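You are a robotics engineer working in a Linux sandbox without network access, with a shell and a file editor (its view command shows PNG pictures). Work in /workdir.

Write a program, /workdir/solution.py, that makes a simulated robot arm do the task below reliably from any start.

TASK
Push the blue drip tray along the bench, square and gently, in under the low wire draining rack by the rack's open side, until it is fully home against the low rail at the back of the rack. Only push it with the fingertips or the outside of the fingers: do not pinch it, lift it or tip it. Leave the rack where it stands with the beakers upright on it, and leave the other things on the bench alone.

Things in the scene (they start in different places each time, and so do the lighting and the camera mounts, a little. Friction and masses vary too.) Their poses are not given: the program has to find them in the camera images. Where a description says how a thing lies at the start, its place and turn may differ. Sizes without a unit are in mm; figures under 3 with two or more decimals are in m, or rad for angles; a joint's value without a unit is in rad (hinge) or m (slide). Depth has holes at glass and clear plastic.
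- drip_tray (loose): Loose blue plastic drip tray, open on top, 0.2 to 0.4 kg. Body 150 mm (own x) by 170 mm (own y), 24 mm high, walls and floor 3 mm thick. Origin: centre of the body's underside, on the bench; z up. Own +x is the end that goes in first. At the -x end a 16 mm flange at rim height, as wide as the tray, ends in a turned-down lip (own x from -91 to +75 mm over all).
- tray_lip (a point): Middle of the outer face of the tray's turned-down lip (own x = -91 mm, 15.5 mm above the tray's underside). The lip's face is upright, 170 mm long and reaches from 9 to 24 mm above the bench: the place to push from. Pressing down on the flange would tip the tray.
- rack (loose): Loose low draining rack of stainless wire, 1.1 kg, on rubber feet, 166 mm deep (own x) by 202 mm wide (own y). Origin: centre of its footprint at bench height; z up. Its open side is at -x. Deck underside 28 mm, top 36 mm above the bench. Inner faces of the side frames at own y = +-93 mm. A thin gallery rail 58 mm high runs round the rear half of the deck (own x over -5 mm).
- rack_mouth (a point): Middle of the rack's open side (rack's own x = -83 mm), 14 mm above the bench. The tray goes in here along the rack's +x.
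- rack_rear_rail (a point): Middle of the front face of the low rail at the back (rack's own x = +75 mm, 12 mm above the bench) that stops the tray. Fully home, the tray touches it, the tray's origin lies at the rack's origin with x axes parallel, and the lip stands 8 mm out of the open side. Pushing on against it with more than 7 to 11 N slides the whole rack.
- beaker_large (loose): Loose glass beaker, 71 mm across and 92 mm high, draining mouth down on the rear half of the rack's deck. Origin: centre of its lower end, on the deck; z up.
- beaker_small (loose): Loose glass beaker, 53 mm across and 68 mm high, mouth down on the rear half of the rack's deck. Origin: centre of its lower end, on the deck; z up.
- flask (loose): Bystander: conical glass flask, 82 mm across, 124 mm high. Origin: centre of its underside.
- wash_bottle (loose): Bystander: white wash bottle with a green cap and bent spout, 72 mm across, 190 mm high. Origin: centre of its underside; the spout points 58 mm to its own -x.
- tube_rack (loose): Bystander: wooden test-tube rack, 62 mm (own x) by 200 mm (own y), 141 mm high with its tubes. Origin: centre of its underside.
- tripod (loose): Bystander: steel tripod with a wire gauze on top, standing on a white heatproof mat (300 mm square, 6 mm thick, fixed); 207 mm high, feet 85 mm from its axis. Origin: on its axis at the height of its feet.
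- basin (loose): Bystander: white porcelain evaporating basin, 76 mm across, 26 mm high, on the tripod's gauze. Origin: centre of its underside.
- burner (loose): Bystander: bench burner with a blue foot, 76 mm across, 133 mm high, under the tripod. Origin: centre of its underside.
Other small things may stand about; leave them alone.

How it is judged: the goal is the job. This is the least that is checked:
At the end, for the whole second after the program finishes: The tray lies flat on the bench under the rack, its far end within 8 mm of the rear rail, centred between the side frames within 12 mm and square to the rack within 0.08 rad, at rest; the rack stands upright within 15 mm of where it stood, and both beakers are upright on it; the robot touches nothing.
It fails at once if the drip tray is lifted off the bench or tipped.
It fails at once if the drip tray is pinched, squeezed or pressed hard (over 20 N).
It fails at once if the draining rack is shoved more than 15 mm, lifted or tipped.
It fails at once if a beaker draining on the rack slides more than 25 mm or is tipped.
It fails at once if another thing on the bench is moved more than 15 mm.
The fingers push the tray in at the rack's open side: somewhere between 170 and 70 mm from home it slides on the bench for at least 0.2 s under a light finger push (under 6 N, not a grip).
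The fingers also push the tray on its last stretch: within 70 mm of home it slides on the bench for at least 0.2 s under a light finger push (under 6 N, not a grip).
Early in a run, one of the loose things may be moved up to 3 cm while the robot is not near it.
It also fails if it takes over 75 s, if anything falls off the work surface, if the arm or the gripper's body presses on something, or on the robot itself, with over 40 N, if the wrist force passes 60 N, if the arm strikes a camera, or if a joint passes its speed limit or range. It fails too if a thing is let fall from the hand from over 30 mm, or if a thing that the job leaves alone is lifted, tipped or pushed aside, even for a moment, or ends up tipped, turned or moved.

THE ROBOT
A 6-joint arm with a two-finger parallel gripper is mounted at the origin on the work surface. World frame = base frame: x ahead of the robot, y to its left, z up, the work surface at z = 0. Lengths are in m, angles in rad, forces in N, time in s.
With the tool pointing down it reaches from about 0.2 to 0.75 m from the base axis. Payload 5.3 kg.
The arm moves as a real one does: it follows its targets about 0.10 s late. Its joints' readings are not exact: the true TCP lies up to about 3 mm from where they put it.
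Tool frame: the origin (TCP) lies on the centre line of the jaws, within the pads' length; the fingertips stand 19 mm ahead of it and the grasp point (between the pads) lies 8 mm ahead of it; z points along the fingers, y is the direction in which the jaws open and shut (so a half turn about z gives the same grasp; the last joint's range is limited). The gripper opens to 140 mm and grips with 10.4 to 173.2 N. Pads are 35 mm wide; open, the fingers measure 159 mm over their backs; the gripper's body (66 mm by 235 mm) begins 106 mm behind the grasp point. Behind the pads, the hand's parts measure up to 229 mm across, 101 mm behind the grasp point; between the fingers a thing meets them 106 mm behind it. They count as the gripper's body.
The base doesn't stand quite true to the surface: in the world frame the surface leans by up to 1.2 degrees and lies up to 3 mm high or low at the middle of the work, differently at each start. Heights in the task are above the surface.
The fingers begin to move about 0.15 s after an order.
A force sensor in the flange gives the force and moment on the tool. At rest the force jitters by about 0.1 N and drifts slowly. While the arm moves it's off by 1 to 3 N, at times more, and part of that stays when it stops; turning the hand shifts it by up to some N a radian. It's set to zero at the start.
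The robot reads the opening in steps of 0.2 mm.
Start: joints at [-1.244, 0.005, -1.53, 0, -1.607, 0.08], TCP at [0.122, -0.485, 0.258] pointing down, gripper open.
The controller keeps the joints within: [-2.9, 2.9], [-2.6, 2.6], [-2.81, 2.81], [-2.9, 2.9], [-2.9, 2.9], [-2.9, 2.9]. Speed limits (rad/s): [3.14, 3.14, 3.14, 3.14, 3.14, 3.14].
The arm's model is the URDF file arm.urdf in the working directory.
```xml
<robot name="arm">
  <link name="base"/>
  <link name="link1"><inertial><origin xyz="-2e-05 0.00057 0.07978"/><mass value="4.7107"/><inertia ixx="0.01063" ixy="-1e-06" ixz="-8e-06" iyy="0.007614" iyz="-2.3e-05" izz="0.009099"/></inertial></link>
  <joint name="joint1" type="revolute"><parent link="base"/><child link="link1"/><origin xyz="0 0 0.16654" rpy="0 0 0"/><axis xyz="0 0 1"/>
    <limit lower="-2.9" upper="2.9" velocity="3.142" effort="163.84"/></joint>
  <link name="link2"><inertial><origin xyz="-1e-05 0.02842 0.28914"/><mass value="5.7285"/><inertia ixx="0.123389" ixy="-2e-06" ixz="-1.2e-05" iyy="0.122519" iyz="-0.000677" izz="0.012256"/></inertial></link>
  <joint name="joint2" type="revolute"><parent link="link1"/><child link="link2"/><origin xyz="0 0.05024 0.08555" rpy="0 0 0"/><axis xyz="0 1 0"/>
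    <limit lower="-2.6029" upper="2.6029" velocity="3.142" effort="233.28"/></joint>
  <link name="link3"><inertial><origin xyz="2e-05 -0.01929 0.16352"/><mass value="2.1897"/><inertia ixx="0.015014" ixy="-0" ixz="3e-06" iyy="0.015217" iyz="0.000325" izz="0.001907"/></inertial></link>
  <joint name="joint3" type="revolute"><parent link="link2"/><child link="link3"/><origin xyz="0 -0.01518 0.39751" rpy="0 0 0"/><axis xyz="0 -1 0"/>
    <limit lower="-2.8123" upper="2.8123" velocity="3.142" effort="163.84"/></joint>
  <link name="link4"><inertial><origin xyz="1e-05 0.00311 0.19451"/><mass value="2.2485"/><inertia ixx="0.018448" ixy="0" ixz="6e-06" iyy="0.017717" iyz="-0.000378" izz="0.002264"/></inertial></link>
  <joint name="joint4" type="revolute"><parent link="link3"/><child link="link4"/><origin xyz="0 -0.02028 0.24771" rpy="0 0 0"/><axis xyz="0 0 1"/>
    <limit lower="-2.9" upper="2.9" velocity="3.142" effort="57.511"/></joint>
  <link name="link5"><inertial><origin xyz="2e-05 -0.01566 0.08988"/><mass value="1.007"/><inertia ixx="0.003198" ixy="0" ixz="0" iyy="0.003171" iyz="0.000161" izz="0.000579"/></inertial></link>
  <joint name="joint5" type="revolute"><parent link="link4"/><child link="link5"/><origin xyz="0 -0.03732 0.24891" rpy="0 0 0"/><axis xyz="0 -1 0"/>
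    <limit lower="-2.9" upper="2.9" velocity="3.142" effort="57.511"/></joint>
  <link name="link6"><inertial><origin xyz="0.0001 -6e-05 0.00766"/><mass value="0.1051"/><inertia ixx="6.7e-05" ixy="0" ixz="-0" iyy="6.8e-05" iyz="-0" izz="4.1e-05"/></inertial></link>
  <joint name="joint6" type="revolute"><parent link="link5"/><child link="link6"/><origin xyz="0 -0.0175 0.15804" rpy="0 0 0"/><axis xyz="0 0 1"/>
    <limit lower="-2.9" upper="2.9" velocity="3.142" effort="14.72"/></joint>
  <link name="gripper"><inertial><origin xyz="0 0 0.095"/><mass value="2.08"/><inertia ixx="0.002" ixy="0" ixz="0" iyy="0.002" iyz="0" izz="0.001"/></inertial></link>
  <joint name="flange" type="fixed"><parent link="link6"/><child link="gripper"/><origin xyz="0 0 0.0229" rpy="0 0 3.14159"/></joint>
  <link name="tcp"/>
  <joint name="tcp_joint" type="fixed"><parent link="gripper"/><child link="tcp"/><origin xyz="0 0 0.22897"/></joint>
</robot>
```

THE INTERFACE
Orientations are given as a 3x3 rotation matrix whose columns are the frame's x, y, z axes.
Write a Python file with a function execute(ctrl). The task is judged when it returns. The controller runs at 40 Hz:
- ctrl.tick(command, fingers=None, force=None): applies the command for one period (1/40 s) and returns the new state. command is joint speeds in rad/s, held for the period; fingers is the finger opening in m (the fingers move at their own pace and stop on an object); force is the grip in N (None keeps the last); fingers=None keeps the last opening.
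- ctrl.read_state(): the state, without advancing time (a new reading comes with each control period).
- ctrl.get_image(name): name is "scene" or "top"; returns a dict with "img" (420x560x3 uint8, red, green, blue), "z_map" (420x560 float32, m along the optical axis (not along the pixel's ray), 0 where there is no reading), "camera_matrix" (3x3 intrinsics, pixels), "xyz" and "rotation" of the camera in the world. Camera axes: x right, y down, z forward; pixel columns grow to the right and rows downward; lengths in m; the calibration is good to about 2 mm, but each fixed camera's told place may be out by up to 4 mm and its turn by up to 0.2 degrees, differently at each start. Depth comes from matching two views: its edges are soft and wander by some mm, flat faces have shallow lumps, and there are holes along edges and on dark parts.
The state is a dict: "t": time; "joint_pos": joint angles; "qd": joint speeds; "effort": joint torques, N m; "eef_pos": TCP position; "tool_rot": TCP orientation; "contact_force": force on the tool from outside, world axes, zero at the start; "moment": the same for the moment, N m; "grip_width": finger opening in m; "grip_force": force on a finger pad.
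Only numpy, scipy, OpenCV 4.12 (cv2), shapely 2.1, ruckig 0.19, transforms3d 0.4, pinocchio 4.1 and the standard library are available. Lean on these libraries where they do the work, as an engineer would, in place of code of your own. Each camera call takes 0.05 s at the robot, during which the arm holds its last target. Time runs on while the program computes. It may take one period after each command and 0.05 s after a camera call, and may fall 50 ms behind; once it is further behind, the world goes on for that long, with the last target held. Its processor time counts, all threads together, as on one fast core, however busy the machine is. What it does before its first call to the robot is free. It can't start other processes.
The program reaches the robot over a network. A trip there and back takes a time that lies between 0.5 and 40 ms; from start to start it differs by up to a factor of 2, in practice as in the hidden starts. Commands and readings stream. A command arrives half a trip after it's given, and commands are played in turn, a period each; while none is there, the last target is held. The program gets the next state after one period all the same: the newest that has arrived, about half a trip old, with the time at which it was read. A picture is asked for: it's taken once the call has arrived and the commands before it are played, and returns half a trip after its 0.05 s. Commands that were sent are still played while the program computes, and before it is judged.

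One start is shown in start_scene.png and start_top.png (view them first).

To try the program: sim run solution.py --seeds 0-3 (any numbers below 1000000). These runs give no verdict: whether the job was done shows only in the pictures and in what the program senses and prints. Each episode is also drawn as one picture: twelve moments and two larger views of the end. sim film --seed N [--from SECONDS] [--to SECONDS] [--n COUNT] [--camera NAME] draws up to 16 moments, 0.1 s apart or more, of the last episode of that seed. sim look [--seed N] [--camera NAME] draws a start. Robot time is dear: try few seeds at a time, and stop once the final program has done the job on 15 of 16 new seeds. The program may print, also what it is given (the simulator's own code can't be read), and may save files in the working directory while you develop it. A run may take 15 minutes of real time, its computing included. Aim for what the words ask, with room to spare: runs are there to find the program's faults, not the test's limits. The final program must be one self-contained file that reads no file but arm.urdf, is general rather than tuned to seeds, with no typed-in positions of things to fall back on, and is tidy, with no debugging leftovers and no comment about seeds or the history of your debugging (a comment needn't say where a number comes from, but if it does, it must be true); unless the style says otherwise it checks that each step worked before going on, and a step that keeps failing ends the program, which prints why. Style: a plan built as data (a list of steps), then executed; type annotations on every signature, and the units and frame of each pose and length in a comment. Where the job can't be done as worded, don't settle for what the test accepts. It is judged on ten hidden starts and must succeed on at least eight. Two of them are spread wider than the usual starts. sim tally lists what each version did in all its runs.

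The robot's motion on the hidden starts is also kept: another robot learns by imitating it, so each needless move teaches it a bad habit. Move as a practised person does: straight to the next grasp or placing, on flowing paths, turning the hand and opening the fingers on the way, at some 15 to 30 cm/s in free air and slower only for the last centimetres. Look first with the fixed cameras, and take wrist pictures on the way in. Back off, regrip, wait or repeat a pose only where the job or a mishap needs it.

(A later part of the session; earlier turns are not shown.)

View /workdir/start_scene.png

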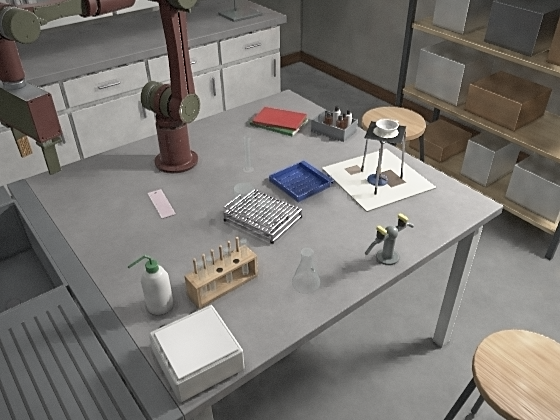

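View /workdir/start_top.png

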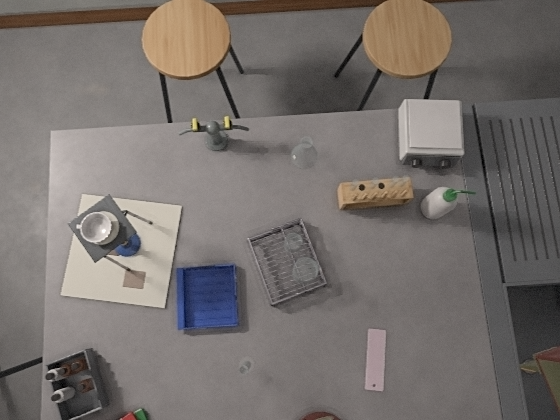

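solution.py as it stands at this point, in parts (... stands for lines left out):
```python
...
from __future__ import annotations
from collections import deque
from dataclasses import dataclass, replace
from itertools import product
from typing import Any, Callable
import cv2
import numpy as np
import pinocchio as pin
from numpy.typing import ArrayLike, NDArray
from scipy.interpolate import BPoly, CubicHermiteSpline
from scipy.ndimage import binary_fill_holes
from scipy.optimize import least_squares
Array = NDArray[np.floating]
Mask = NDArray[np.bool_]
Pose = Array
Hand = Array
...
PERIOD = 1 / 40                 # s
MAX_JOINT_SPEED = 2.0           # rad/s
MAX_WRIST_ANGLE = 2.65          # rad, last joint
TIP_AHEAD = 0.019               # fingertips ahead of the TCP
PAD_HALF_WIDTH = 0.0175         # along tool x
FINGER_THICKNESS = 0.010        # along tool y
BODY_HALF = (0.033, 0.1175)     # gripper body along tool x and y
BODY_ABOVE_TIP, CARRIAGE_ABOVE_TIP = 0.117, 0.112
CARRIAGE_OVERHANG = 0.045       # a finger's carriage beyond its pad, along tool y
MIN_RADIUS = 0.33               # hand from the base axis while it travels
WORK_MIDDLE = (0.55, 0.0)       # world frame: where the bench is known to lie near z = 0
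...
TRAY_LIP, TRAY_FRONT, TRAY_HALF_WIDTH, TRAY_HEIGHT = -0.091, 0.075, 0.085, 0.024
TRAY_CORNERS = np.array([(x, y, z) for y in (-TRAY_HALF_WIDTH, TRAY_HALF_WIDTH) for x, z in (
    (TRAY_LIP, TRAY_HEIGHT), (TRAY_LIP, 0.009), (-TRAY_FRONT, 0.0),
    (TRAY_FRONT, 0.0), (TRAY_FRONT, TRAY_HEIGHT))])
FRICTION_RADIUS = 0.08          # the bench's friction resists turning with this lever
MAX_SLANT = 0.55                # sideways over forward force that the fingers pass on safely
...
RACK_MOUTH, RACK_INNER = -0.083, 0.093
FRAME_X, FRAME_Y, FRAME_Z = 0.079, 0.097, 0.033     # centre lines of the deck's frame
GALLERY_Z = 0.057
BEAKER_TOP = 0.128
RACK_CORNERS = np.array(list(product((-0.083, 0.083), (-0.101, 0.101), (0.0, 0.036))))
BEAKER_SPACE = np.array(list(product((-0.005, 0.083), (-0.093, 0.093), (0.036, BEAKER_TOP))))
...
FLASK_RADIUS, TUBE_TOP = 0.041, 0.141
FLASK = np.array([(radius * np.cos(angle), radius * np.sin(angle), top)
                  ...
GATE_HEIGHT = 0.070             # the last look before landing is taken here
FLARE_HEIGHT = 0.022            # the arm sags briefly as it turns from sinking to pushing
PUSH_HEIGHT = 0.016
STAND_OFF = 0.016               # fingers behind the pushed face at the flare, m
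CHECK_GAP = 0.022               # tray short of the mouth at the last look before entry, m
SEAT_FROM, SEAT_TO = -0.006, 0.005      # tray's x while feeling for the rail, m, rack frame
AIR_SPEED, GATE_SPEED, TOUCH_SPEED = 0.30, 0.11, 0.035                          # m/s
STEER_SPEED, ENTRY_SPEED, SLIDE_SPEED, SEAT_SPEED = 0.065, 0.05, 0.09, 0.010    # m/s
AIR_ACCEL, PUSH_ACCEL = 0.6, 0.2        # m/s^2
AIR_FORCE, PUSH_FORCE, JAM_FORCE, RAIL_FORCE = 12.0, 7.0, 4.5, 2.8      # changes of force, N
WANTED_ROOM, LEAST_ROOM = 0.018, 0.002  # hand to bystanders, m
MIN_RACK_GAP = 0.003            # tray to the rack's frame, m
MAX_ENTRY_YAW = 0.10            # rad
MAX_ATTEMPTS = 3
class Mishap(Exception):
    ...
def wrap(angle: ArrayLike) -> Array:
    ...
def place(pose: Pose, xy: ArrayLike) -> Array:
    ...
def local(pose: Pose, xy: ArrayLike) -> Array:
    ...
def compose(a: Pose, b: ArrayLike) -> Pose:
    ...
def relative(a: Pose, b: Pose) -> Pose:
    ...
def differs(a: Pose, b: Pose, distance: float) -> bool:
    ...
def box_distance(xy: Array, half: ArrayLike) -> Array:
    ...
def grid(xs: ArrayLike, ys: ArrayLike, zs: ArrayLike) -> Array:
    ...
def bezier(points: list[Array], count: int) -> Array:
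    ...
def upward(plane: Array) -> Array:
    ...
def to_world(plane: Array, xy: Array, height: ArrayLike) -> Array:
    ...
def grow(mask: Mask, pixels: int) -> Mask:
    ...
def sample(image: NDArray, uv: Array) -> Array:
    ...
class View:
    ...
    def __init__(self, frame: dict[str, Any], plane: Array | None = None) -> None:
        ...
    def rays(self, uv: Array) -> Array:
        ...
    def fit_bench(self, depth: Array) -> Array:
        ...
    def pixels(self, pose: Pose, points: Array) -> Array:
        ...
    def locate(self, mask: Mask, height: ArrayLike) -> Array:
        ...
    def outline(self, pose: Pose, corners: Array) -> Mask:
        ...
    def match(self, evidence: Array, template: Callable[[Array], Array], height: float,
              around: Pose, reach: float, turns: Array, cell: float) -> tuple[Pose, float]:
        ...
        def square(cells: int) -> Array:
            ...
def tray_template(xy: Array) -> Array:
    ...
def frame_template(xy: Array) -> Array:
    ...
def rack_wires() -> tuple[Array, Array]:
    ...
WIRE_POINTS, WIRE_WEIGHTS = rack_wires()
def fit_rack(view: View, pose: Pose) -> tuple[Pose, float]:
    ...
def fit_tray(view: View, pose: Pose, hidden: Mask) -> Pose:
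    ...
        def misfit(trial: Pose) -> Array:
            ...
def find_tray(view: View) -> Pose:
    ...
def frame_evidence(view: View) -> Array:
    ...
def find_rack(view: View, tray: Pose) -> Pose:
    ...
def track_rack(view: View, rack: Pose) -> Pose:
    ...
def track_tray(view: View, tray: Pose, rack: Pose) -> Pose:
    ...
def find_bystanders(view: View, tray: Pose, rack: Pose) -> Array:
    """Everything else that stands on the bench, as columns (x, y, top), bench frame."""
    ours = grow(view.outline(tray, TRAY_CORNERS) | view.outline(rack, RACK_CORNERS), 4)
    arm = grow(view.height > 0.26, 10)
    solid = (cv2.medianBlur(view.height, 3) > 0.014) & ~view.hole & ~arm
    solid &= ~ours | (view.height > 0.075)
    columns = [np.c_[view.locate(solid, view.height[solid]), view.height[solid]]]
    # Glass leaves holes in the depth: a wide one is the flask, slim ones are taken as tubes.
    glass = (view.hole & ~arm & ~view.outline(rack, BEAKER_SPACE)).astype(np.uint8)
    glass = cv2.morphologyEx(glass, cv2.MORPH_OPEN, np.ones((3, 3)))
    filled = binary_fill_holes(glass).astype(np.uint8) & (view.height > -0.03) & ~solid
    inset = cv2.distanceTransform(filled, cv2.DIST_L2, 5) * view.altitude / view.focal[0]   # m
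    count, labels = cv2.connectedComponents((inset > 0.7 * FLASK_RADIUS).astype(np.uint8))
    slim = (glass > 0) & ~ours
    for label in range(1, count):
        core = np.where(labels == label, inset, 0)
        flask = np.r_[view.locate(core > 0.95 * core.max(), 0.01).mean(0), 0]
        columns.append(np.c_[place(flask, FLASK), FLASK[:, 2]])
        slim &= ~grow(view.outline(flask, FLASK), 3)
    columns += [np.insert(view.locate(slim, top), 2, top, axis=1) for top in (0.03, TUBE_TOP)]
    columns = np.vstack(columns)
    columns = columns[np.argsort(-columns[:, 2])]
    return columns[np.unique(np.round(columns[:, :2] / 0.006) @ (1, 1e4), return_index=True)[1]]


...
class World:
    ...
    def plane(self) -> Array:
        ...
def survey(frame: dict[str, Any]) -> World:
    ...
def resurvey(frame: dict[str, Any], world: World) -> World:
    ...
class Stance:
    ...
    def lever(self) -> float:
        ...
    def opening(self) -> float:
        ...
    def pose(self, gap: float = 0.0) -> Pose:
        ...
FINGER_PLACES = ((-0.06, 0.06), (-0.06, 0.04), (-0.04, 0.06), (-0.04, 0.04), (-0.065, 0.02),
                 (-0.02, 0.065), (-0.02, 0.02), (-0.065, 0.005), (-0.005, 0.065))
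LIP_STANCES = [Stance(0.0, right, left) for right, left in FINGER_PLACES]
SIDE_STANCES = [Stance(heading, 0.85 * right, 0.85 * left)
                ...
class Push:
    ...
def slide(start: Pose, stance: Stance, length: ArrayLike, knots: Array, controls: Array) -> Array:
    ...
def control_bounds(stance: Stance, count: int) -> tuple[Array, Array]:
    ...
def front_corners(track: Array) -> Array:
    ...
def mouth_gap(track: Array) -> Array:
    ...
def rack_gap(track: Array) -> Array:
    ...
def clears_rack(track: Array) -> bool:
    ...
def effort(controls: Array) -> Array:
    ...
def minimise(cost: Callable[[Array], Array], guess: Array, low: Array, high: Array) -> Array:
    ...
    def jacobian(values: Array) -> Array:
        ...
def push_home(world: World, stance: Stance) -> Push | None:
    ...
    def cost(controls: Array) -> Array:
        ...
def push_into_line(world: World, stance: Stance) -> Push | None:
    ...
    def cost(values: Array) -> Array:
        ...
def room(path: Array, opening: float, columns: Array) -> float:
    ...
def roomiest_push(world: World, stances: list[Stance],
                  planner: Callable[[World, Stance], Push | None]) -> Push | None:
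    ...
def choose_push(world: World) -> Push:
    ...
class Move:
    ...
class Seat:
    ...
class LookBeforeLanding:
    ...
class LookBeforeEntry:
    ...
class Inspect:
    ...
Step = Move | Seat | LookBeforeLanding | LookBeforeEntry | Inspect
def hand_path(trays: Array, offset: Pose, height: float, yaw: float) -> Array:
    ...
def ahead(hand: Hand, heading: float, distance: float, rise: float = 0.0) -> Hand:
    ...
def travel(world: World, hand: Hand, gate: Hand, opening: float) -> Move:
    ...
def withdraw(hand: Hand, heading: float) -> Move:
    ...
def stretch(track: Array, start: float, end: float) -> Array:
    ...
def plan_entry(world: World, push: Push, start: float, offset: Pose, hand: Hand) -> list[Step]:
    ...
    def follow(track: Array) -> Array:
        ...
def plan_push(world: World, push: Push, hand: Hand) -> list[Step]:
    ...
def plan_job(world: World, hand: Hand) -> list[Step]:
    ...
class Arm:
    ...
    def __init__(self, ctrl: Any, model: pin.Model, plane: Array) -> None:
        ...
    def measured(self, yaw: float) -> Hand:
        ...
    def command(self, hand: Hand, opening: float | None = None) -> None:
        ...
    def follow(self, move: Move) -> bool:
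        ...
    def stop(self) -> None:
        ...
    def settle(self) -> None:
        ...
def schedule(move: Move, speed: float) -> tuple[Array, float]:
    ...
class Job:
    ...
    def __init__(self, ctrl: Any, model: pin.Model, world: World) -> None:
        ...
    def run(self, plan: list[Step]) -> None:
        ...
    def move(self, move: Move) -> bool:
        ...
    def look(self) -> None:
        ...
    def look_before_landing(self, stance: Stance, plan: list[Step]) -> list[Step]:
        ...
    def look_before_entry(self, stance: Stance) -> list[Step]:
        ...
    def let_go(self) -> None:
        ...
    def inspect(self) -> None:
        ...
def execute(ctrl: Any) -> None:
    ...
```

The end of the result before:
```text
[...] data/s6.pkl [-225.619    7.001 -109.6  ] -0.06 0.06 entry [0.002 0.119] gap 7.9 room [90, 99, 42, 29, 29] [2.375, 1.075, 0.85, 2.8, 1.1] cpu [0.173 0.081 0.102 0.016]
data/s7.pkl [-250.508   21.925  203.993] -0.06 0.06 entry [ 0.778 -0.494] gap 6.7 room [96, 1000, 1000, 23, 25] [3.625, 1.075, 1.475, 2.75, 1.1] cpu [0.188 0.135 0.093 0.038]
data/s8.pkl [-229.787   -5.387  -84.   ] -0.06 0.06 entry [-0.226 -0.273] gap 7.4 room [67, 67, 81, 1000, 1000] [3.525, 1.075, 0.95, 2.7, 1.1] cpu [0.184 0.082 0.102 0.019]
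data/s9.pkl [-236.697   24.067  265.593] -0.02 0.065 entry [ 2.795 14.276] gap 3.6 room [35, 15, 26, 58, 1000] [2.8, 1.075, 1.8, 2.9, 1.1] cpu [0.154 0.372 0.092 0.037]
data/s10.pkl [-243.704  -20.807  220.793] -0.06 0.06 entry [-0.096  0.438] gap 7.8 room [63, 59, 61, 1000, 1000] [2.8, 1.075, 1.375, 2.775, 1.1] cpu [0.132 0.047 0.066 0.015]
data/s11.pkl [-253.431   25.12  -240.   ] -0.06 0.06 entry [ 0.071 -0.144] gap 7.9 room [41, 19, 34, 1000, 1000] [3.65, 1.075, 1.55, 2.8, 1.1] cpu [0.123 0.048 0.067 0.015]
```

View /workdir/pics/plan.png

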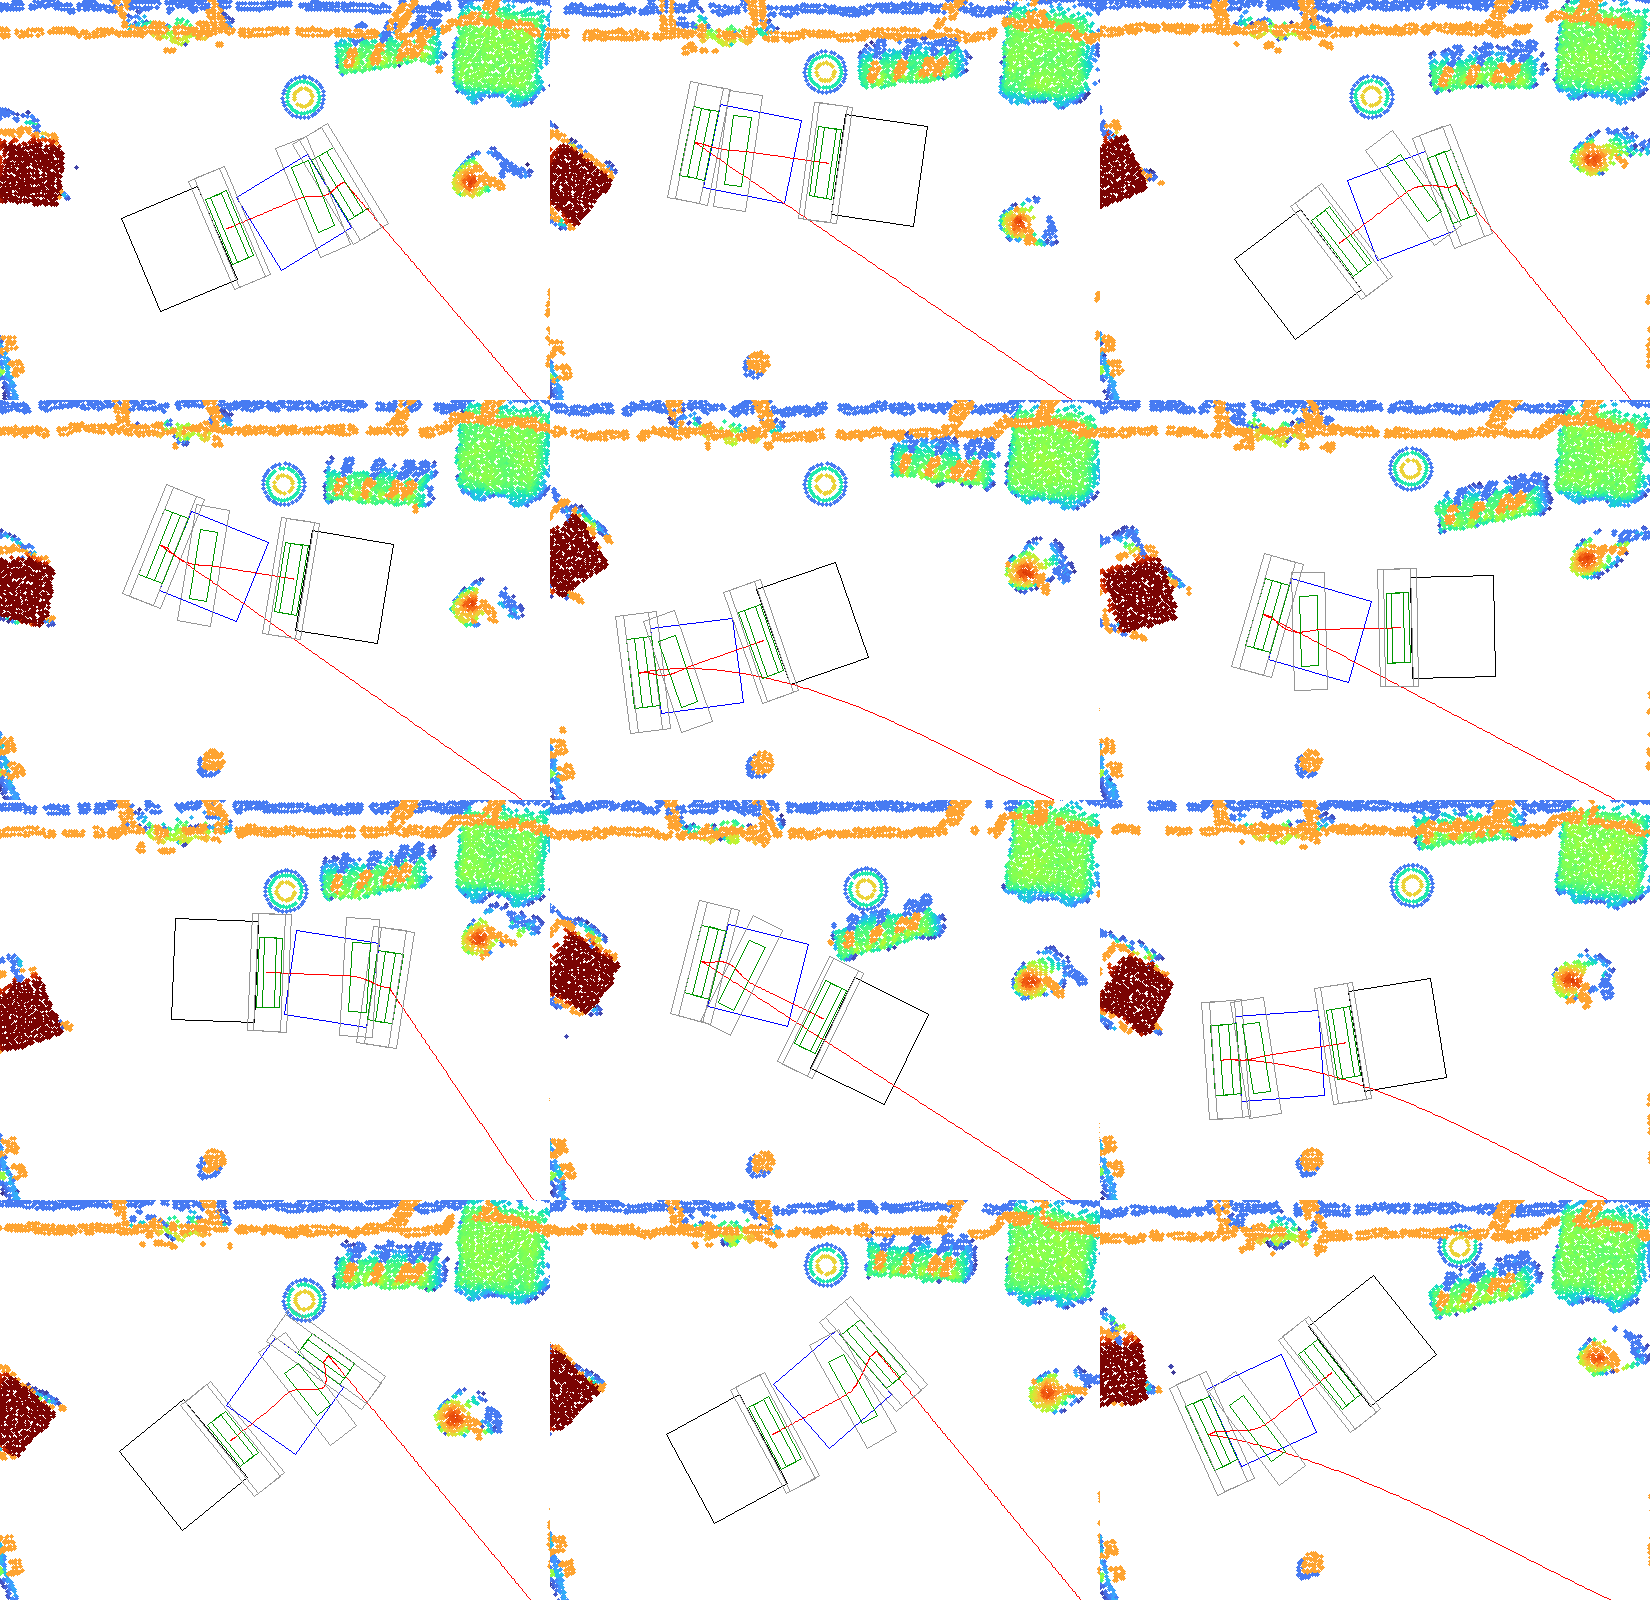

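```bash
cd /workdir; python3 - <<'E'
s=open('solution.py').read()
def sub(a,b):
    global s
    assert s.count(a)==1,(a,s.count(a));s=s.replace(a,b)
sub("3) > 0.014)","3) > 0.018)")
sub("    glass = (view.hole & ~arm & ~view.outline(rack, BEAKER_SPACE)).astype(np.uint8)\n    glass = cv2.morphologyEx(glass, cv2.MORPH_OPEN, np.ones((3, 3)))\n",
"    off_bench = grow(view.height < -0.05, 6)\n    glass = view.hole & ~arm & ~off_bench & ~view.outline(rack, BEAKER_SPACE)\n    glass = cv2.morphologyEx(glass.astype(np.uint8), cv2.MORPH_OPEN, np.ones((3, 3)))\n")
sub(" & (view.height > -0.03) & ~solid"," & ~off_bench & ~solid")
open('solution.py','w').write(s)
E
cat > dev.py <<'E'
import sys; sys.path.insert(0,'/workdir')
import solution as S, numpy as np, pickle, hashlib
np.set_printoptions(suppress=True,precision=1,linewidth=200)
HOOK=None
def execute(ctrl):
    frames=[];log=[];notes=[]
    class C:
        def tick(s,*a,**k): st=ctrl.tick(*a,**k);log.append(st);return st
        def read_state(s): return ctrl.read_state()
        def get_image(s,n): f=ctrl.get_image(n);frames.append((len(log),f));return f
    om=S.Job.move;ol=S.Job.look_before_entry;og=S.Job.look_before_landing
    def move(job,m):
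        a=len(log);us=np.median(job.arm.forces,axis=0);r=om(job,m);L=log[a:]
        F=np.array([s['contact_force'] for s in L])-us;n=np.linalg.norm(F[:,:2 if m.pushing else 3],axis=1)
        h=np.array([(s['eef_pos']+.019*s['tool_rot'][:,2])@np.r_[-job.arm.plane[:2],1]-job.arm.plane[2] for s in L])*1e3
        x=''
        if m.name=='seat':
            k=max(np.argmax(n>2.0),0);p=S.local(job.world.rack,L[k]['eef_pos'])-S.local(job.world.rack,m.path[0][:2]);x=' rail at %.1f'%(p[0]*1e3+S.SEAT_FROM*1e3)+' pre %.1f'%n[:max(k-1,1)].max()
        print(f"{m.name:9s}{L[0]['t']:.2f}-{L[-1]['t']:.2f} ok={r} dF {n.max():.1f}/{np.minimum(n[1:],n[:-1]).max() if len(n)>1 else 0:.1f} h {h.min():.0f}..{h.max():.0f} end {h[-1]:.0f}"+x)
        notes.append((m.name,a,len(log)));return r
    def lbe(job,st):
        w=job.world
        try: return ol(job,st)
        finally: print('  entry: expected',S.relative(w.rack,w.tray)*1e3,'seen',S.relative(job.world.rack,job.world.tray)*1e3,'rack',S.relative(w.rack,job.world.rack)*1e3)
    def lbl(job,st,pl):
        w=job.world;r=og(job,st,pl);print('  gate:',S.relative(w.rack,w.tray)*1e3,(round(st.heading,1),st.right,st.left),'moved',S.relative(w.tray,job.world.tray)*1e3,S.relative(w.rack,job.world.rack)*1e3);return r
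    S.Job.move=move;S.Job.look_before_entry=lbe;S.Job.look_before_landing=lbl
    if HOOK: HOOK()
    try: S.execute(C())
    finally:
        frames.append((len(log),ctrl.get_image('top')))
        k=hashlib.md5(frames[0][1]['xyz'].tobytes()).hexdigest()[:6];print(k)
        pickle.dump(dict(frames=frames,log=log,notes=notes),open(f'data/r_{k}.pkl','wb'))
E
OMP_NUM_THREADS=1 python3 t2.py data/s{0..11}.pkl | cut -c1-150; sim run dev.py --seeds 9,11,6,4
```

```text
data/s0.pkl [-232.722   23.082  146.393] -0.06 0.06 entry [0.65  1.107] gap 6.3 room [63, 52, 56, 86, 1000] [2.575, 1.075, 1.075, 2.775, 1.1] cpu [0.1
data/s1.pkl [-248.042   -3.468  -57.6  ] -0.06 0.06 entry [-0.122 -0.028] gap 7.7 room [138, 1000, 100, 45, 55] [3.7, 1.075, 1.225, 2.725, 1.1] cpu [0
data/s2.pkl [-240.076   13.124 -285.6  ] -0.06 0.06 entry [-0.097 -0.434] gap 7.7 room [112, 85, 61, 60, 1000] [2.525, 1.075, 1.4, 2.775, 1.1] cpu [0.
data/s3.pkl [-257.751   -2.572 -220.8  ] -0.06 0.06 entry [-0.183 -0.169] gap 7.4 room [126, 1000, 89, 49, 56] [3.625, 1.075, 1.575, 2.725, 1.1] cpu [
data/s4.pkl [-238.904   -5.631 -211.2  ] -0.06 0.06 entry [-0.42  -0.295] gap 7.0 room [73, 73, 87, 133, 1000] [3.7, 1.075, 1.25, 2.725, 1.1] cpu [0.1
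data/s5.pkl [-257.965   -4.666 -297.6  ] -0.06 0.06 entry [-0.275 -0.205] gap 7.2 room [121, 121, 1000, 1000, 1000] [3.375, 1.075, 1.725, 2.725, 1.1] 
data/s6.pkl [-225.619    7.001 -109.6  ] -0.06 0.06 entry [0.002 0.119] gap 7.9 room [96, 99, 42, 29, 29] [2.375, 1.075, 0.85, 2.8, 1.1] cpu [0.119 0.
data/s7.pkl [-250.508   21.925  203.993] -0.06 0.06 entry [ 0.778 -0.494] gap 6.7 room [98, 1000, 1000, 23, 25] [3.625, 1.075, 1.475, 2.75, 1.1] cpu [
data/s8.pkl [-229.787   -5.387  -84.   ] -0.06 0.06 entry [-0.226 -0.273] gap 7.4 room [67, 67, 81, 1000, 1000] [3.525, 1.075, 0.95, 2.7, 1.1] cpu [0.
data/s9.pkl [-236.697   24.067  265.593] -0.02 0.065 entry [ 2.795 14.276] gap 3.6 room [35, 15, 26, 58, 1000] [2.8, 1.075, 1.8, 2.9, 1.1] cpu [0.125 
data/s10.pkl [-243.704  -20.807  220.793] -0.06 0.06 entry [-0.096  0.438] gap 7.8 room [63, 59, 61, 1000, 1000] [2.8, 1.075, 1.375, 2.775, 1.1] cpu [
data/s11.pkl [-253.431   25.12  -240.   ] -0.06 0.06 entry [ 0.071 -0.144] gap 7.9 room [41, 19, 34, 1000, 1000] [3.65, 1.075, 1.55, 2.8, 1.1] cpu [0.
seed 9: ran (11.8 s, 0.06 s of it while the program computed)
  peaks (forces smoothed over 0.04 s; joint_speed as a share of its limit): {'wrist_N': 7.36, 'joint_speed': 0.21}
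  printed:
    travel   0.15-2.92 ok=True dF 5.3/4.7 h 93..230 end 93
      gate: [-236.7   24.1  265.6] (0.0, -0.02, 0.065) moved [ 0. -0.  0.] [ 0. -0.  0.]
    land     3.03-4.08 ok=True dF 4.3/3.9 h 14..79 end 14
    steer    4.11-5.88 ok=True dF 3.8/3.6 h 14..17 end 17
      entry: expected [-180.8   14.4  -22.6] seen [-187.6    9.2  -25. ] rack [ 0. -0.  0.]
    slide in 5.99-8.94 ok=True dF 2.4/1.9 h 16..17 end 17
    seat     8.97-9.37 ok=False dF 8.3/6.4 h 16..17 end 17 rail at -4.0 pre 0.8
    withdraw 9.39-10.19 ok=True dF 6.7/5.4 h 17..66 end 66
    The tray is home against the rear rail.
    9b7c4b
seed 11: ran (12.33 s)
  peaks (forces smoothed over 0.04 s; joint_speed as a share of its limit): {'wrist_N': 4.16, 'joint_speed': 0.3}
  printed:
    travel   0.08-3.71 ok=True dF 4.7/3.8 h 88..239 end 88
      gate: [-253.4   25.1 -240. ] (0.0, -0.06, 0.06) moved [0. 0. 0.] [0. 0. 0.]
    land     3.80-4.85 ok=True dF 4.6/3.6 h 17..78 end 17
    steer    4.88-6.40 ok=True dF 1.9/1.4 h 12..17 end 17
      entry: expected [-180.7    1.9  -22.5] seen [-184.1    4.4  -33.8] rack [0. 0. 0.]
    slide in 6.49-9.37 ok=True dF 2.1/2.0 h 16..18 end 17
    seat     9.39-9.94 ok=False dF 3.4/3.3 h 17..17 end 17 rail at -1.5 pre 1.1
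    withdraw 9.97-10.77 ok=True dF 4.4/3.5 h 16..68 end 68
    The tray is home against the rear rail.
    a44340
seed 6: ran (10.45 s)
  peaks (forces smoothed over 0.04 s; joint_speed as a share of its limit): {'wrist_N': 6.95, 'joint_speed': 0.27}
  printed:
    travel   0.08-2.43 ok=True dF 3.9/3.6 h 92..232 end 92
      gate: [-225.6    7.  -109.6] (0.0, -0.06, 0.06) moved [0. 0. 0.] [0. 0. 0.]
    land     2.53-3.58 ok=True dF 3.4/3.2 h 18..78 end 18
    steer    3.61-4.43 ok=True dF 2.1/2.1 h 14..18 end 16
      entry: expected [-180.6    0.8  -16.6] seen [-183.2    1.8  -28.8] rack [0. 0. 0.]
    slide in 4.53-7.35 ok=True dF 2.9/2.7 h 15..19 end 17
    seat     7.38-8.05 ok=False dF 5.9/4.7 h 16..17 end 16 rail at -0.7 pre 1.4
    withdraw 8.07-8.88 ok=True dF 6.8/6.1 h 16..68 end 68
    The tray is home against the rear rail.
    2fc63d
seed 4: ran (12.08 s)
  peaks (forces smoothed over 0.04 s; joint_speed as a share of its limit): {'wrist_N': 5.91, 'joint_speed': 0.31}
  printed:
    travel   0.09-3.77 ok=True dF 4.7/4.0 h 90..231 end 90
      gate: [-238.9   -5.6 -211.2] (0.0, -0.06, 0.06) moved [0. 0. 0.] [0. 0. 0.]
    land     3.87-4.92 ok=True dF 3.1/2.8 h 14..78 end 14
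    steer    4.94-6.17 ok=True dF 2.4/1.7 h 13..17 end 17
      entry: expected [-177.4   -2.5   -5.9] seen [-177.9   -2.4  -22.4] rack [0. 0. 0.]
    slide in 6.28-8.97 ok=True dF 1.8/1.5 h 16..17 end 17
    seat     9.00-9.68 ok=False dF 6.3/5.4 h 16..16 end 16 rail at -0.7 pre 0.7
    withdraw 9.70-10.50 ok=True dF 5.3/3.8 h 16..68 end 68
    The tray is home against the rear rail.
    f26d3a
seed 4 drawn, picture: /workdir/pics/film_24_4.png
seed 6 drawn, picture: /workdir/pics/film_24_6.png
seed 9 drawn, picture: /workdir/pics/film_24_9.png
seed 11 drawn, picture: /workdir/pics/film_24_11.png
4 run
```

View /workdir/pics/film_24_9.png

```bash
cd /workdir; cat > a4.py <<'E'
import solution as S,pickle,numpy as np,cv2,sys
np.set_printoptions(suppress=True,linewidth=200,precision=1)
rows=[]
for k in sys.argv[1:]:
    d=pickle.load(open(f'data/r_{k}.pkl','rb'));w=S.survey(d['frames'][0][1]);r=[]
    for j,(n,f) in enumerate(d['frames'][1:]):
        v=S.View(f,w.camera_plane)
        if n>0:
            s=d['log'][n-1];hand=np.r_[s['eef_pos'][:2],np.arctan2(s['tool_rot'][1,0],s['tool_rot'][0,0])]
        last=j>=len(d['frames'])-3
        g=w.tray if j==0 else w.rack if last else S.compose(w.rack,[-.18,0,0])
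        t=w.rack if last else S.track_tray(v,g,w.rack)
        rk,c=S.fit_rack(v,w.rack)
        print(k,j,'tray',S.relative(w.rack,t)*1e3,'rack',S.relative(w.rack,rk)*1e3,round(c,2),'hand',S.relative(w.rack,hand)*1e3)
        if j==len(d['frames'])-2: continue
        ax=np.arange(-.36,.12,.001);ay=np.arange(-.14,.14,.001);X,Y=np.meshgrid(ax,ay)
        uv=v.pixels(w.rack,np.stack([X,Y,X*0+.024],-1)).astype('f4');o=cv2.remap(f['img'][...,::-1].copy(),uv,None,cv2.INTER_CUBIC)
        for q in S.place(S.relative(w.rack,t),[(-.091,-.085),(.075,-.085),(.075,.085),(-.091,.085)]): cv2.circle(o,(round((q[0]+.36)*1e3),round((q[1]+.14)*1e3)),2,(0,255,255),-1)
        r.append(o)
    rows.append(np.hstack([r[0],r[-2],r[-1]]))
cv2.imwrite('pics/h.png',np.vstack(rows))
E
python3 a4.py 9b7c4b a44340 2fc63d f26d3a
```

View /workdir/pics/h.png

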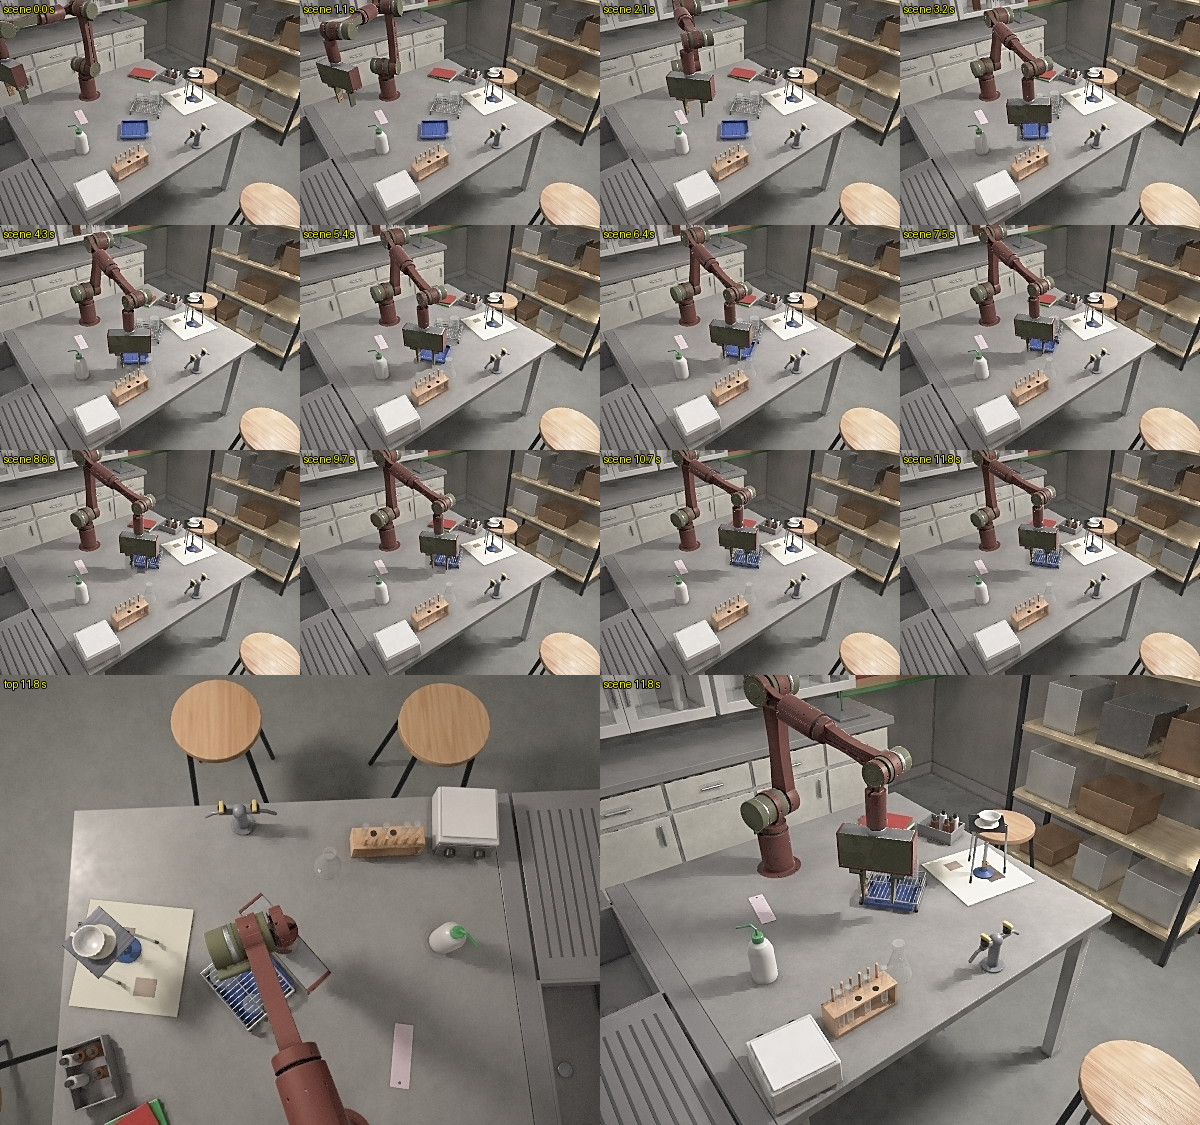

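```text
9b7c4b 0 tray [-236.8   22.9  271. ] rack [ 0.3 -0.3 -4.8] 0.72 hand [ -364.1    16.9 -2877.6]
9b7c4b 1 tray [-189.3   10.   -37.4] rack [ 0. -0.  0.] 0.72 hand [-294.    42.8 3107. ]
9b7c4b 2 tray [ 0. -0.  0.] rack [ 0. -0.  0.] 0.0 hand [ -121.8    25.  -3139. ]
9b7c4b 3 tray [ 0. -0.  0.] rack [ 0. -0.  0.] 0.0 hand [ -121.8    25.  -3139. ]
a44340 0 tray [-253.3   25.6 -240.1] rack [0.  0.  2.4] 0.6 hand [-374.8   49.2 -242.8]
a44340 1 tray [-186.4    5.3  -42.4] rack [0. 0. 0.] 0.6 hand [-294.3    6.7  -32.9]
a44340 2 tray [0. 0. 0.] rack [-0.3 -0.  -2.4] 0.64 hand [-122.8   -3.3   11.8]
a44340 3 tray [0. 0. 0.] rack [-0.3 -0.  -2.4] 0.65 hand [-122.8   -3.3   11.8]
2fc63d 0 tray [-225.1    7.3 -107.1] rack [ 0.3 -0.   2.4] 0.5 hand [-353.6   21.7 3035.7]
2fc63d 1 tray [-185.5    0.   -36.9] rack [0.3 0.3 2.4] 0.5 hand [-294.4    1.5 3116.3]
2fc63d 2 tray [0. 0. 0.] rack [ 0.9  0.3 16.8] 0.54 hand [ -122.3    -4.2 -3130.4]
2fc63d 3 tray [0. 0. 0.] rack [1.8 0.6 9.6] 0.55 hand [ -122.3    -4.2 -3130.4]
f26d3a 0 tray [-239.3   -5.3 -211.7] rack [-0.  -0.3  0. ] 0.61 hand [-352.6   21.  -208.6]
f26d3a 1 tray [-182.5   -2.1  -22.9] rack [-0.  -0.3  0. ] 0.62 hand [-292.3   -1.5  -11.1]
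f26d3a 2 tray [0. 0. 0.] rack [ 1.2 -0.   9.6] 0.7 hand [-124.5    0.7   16.4]
f26d3a 3 tray [0. 0. 0.] rack [ 1.2 -0.   9.6] 0.71 hand [-124.5    0.7   16.4]
```

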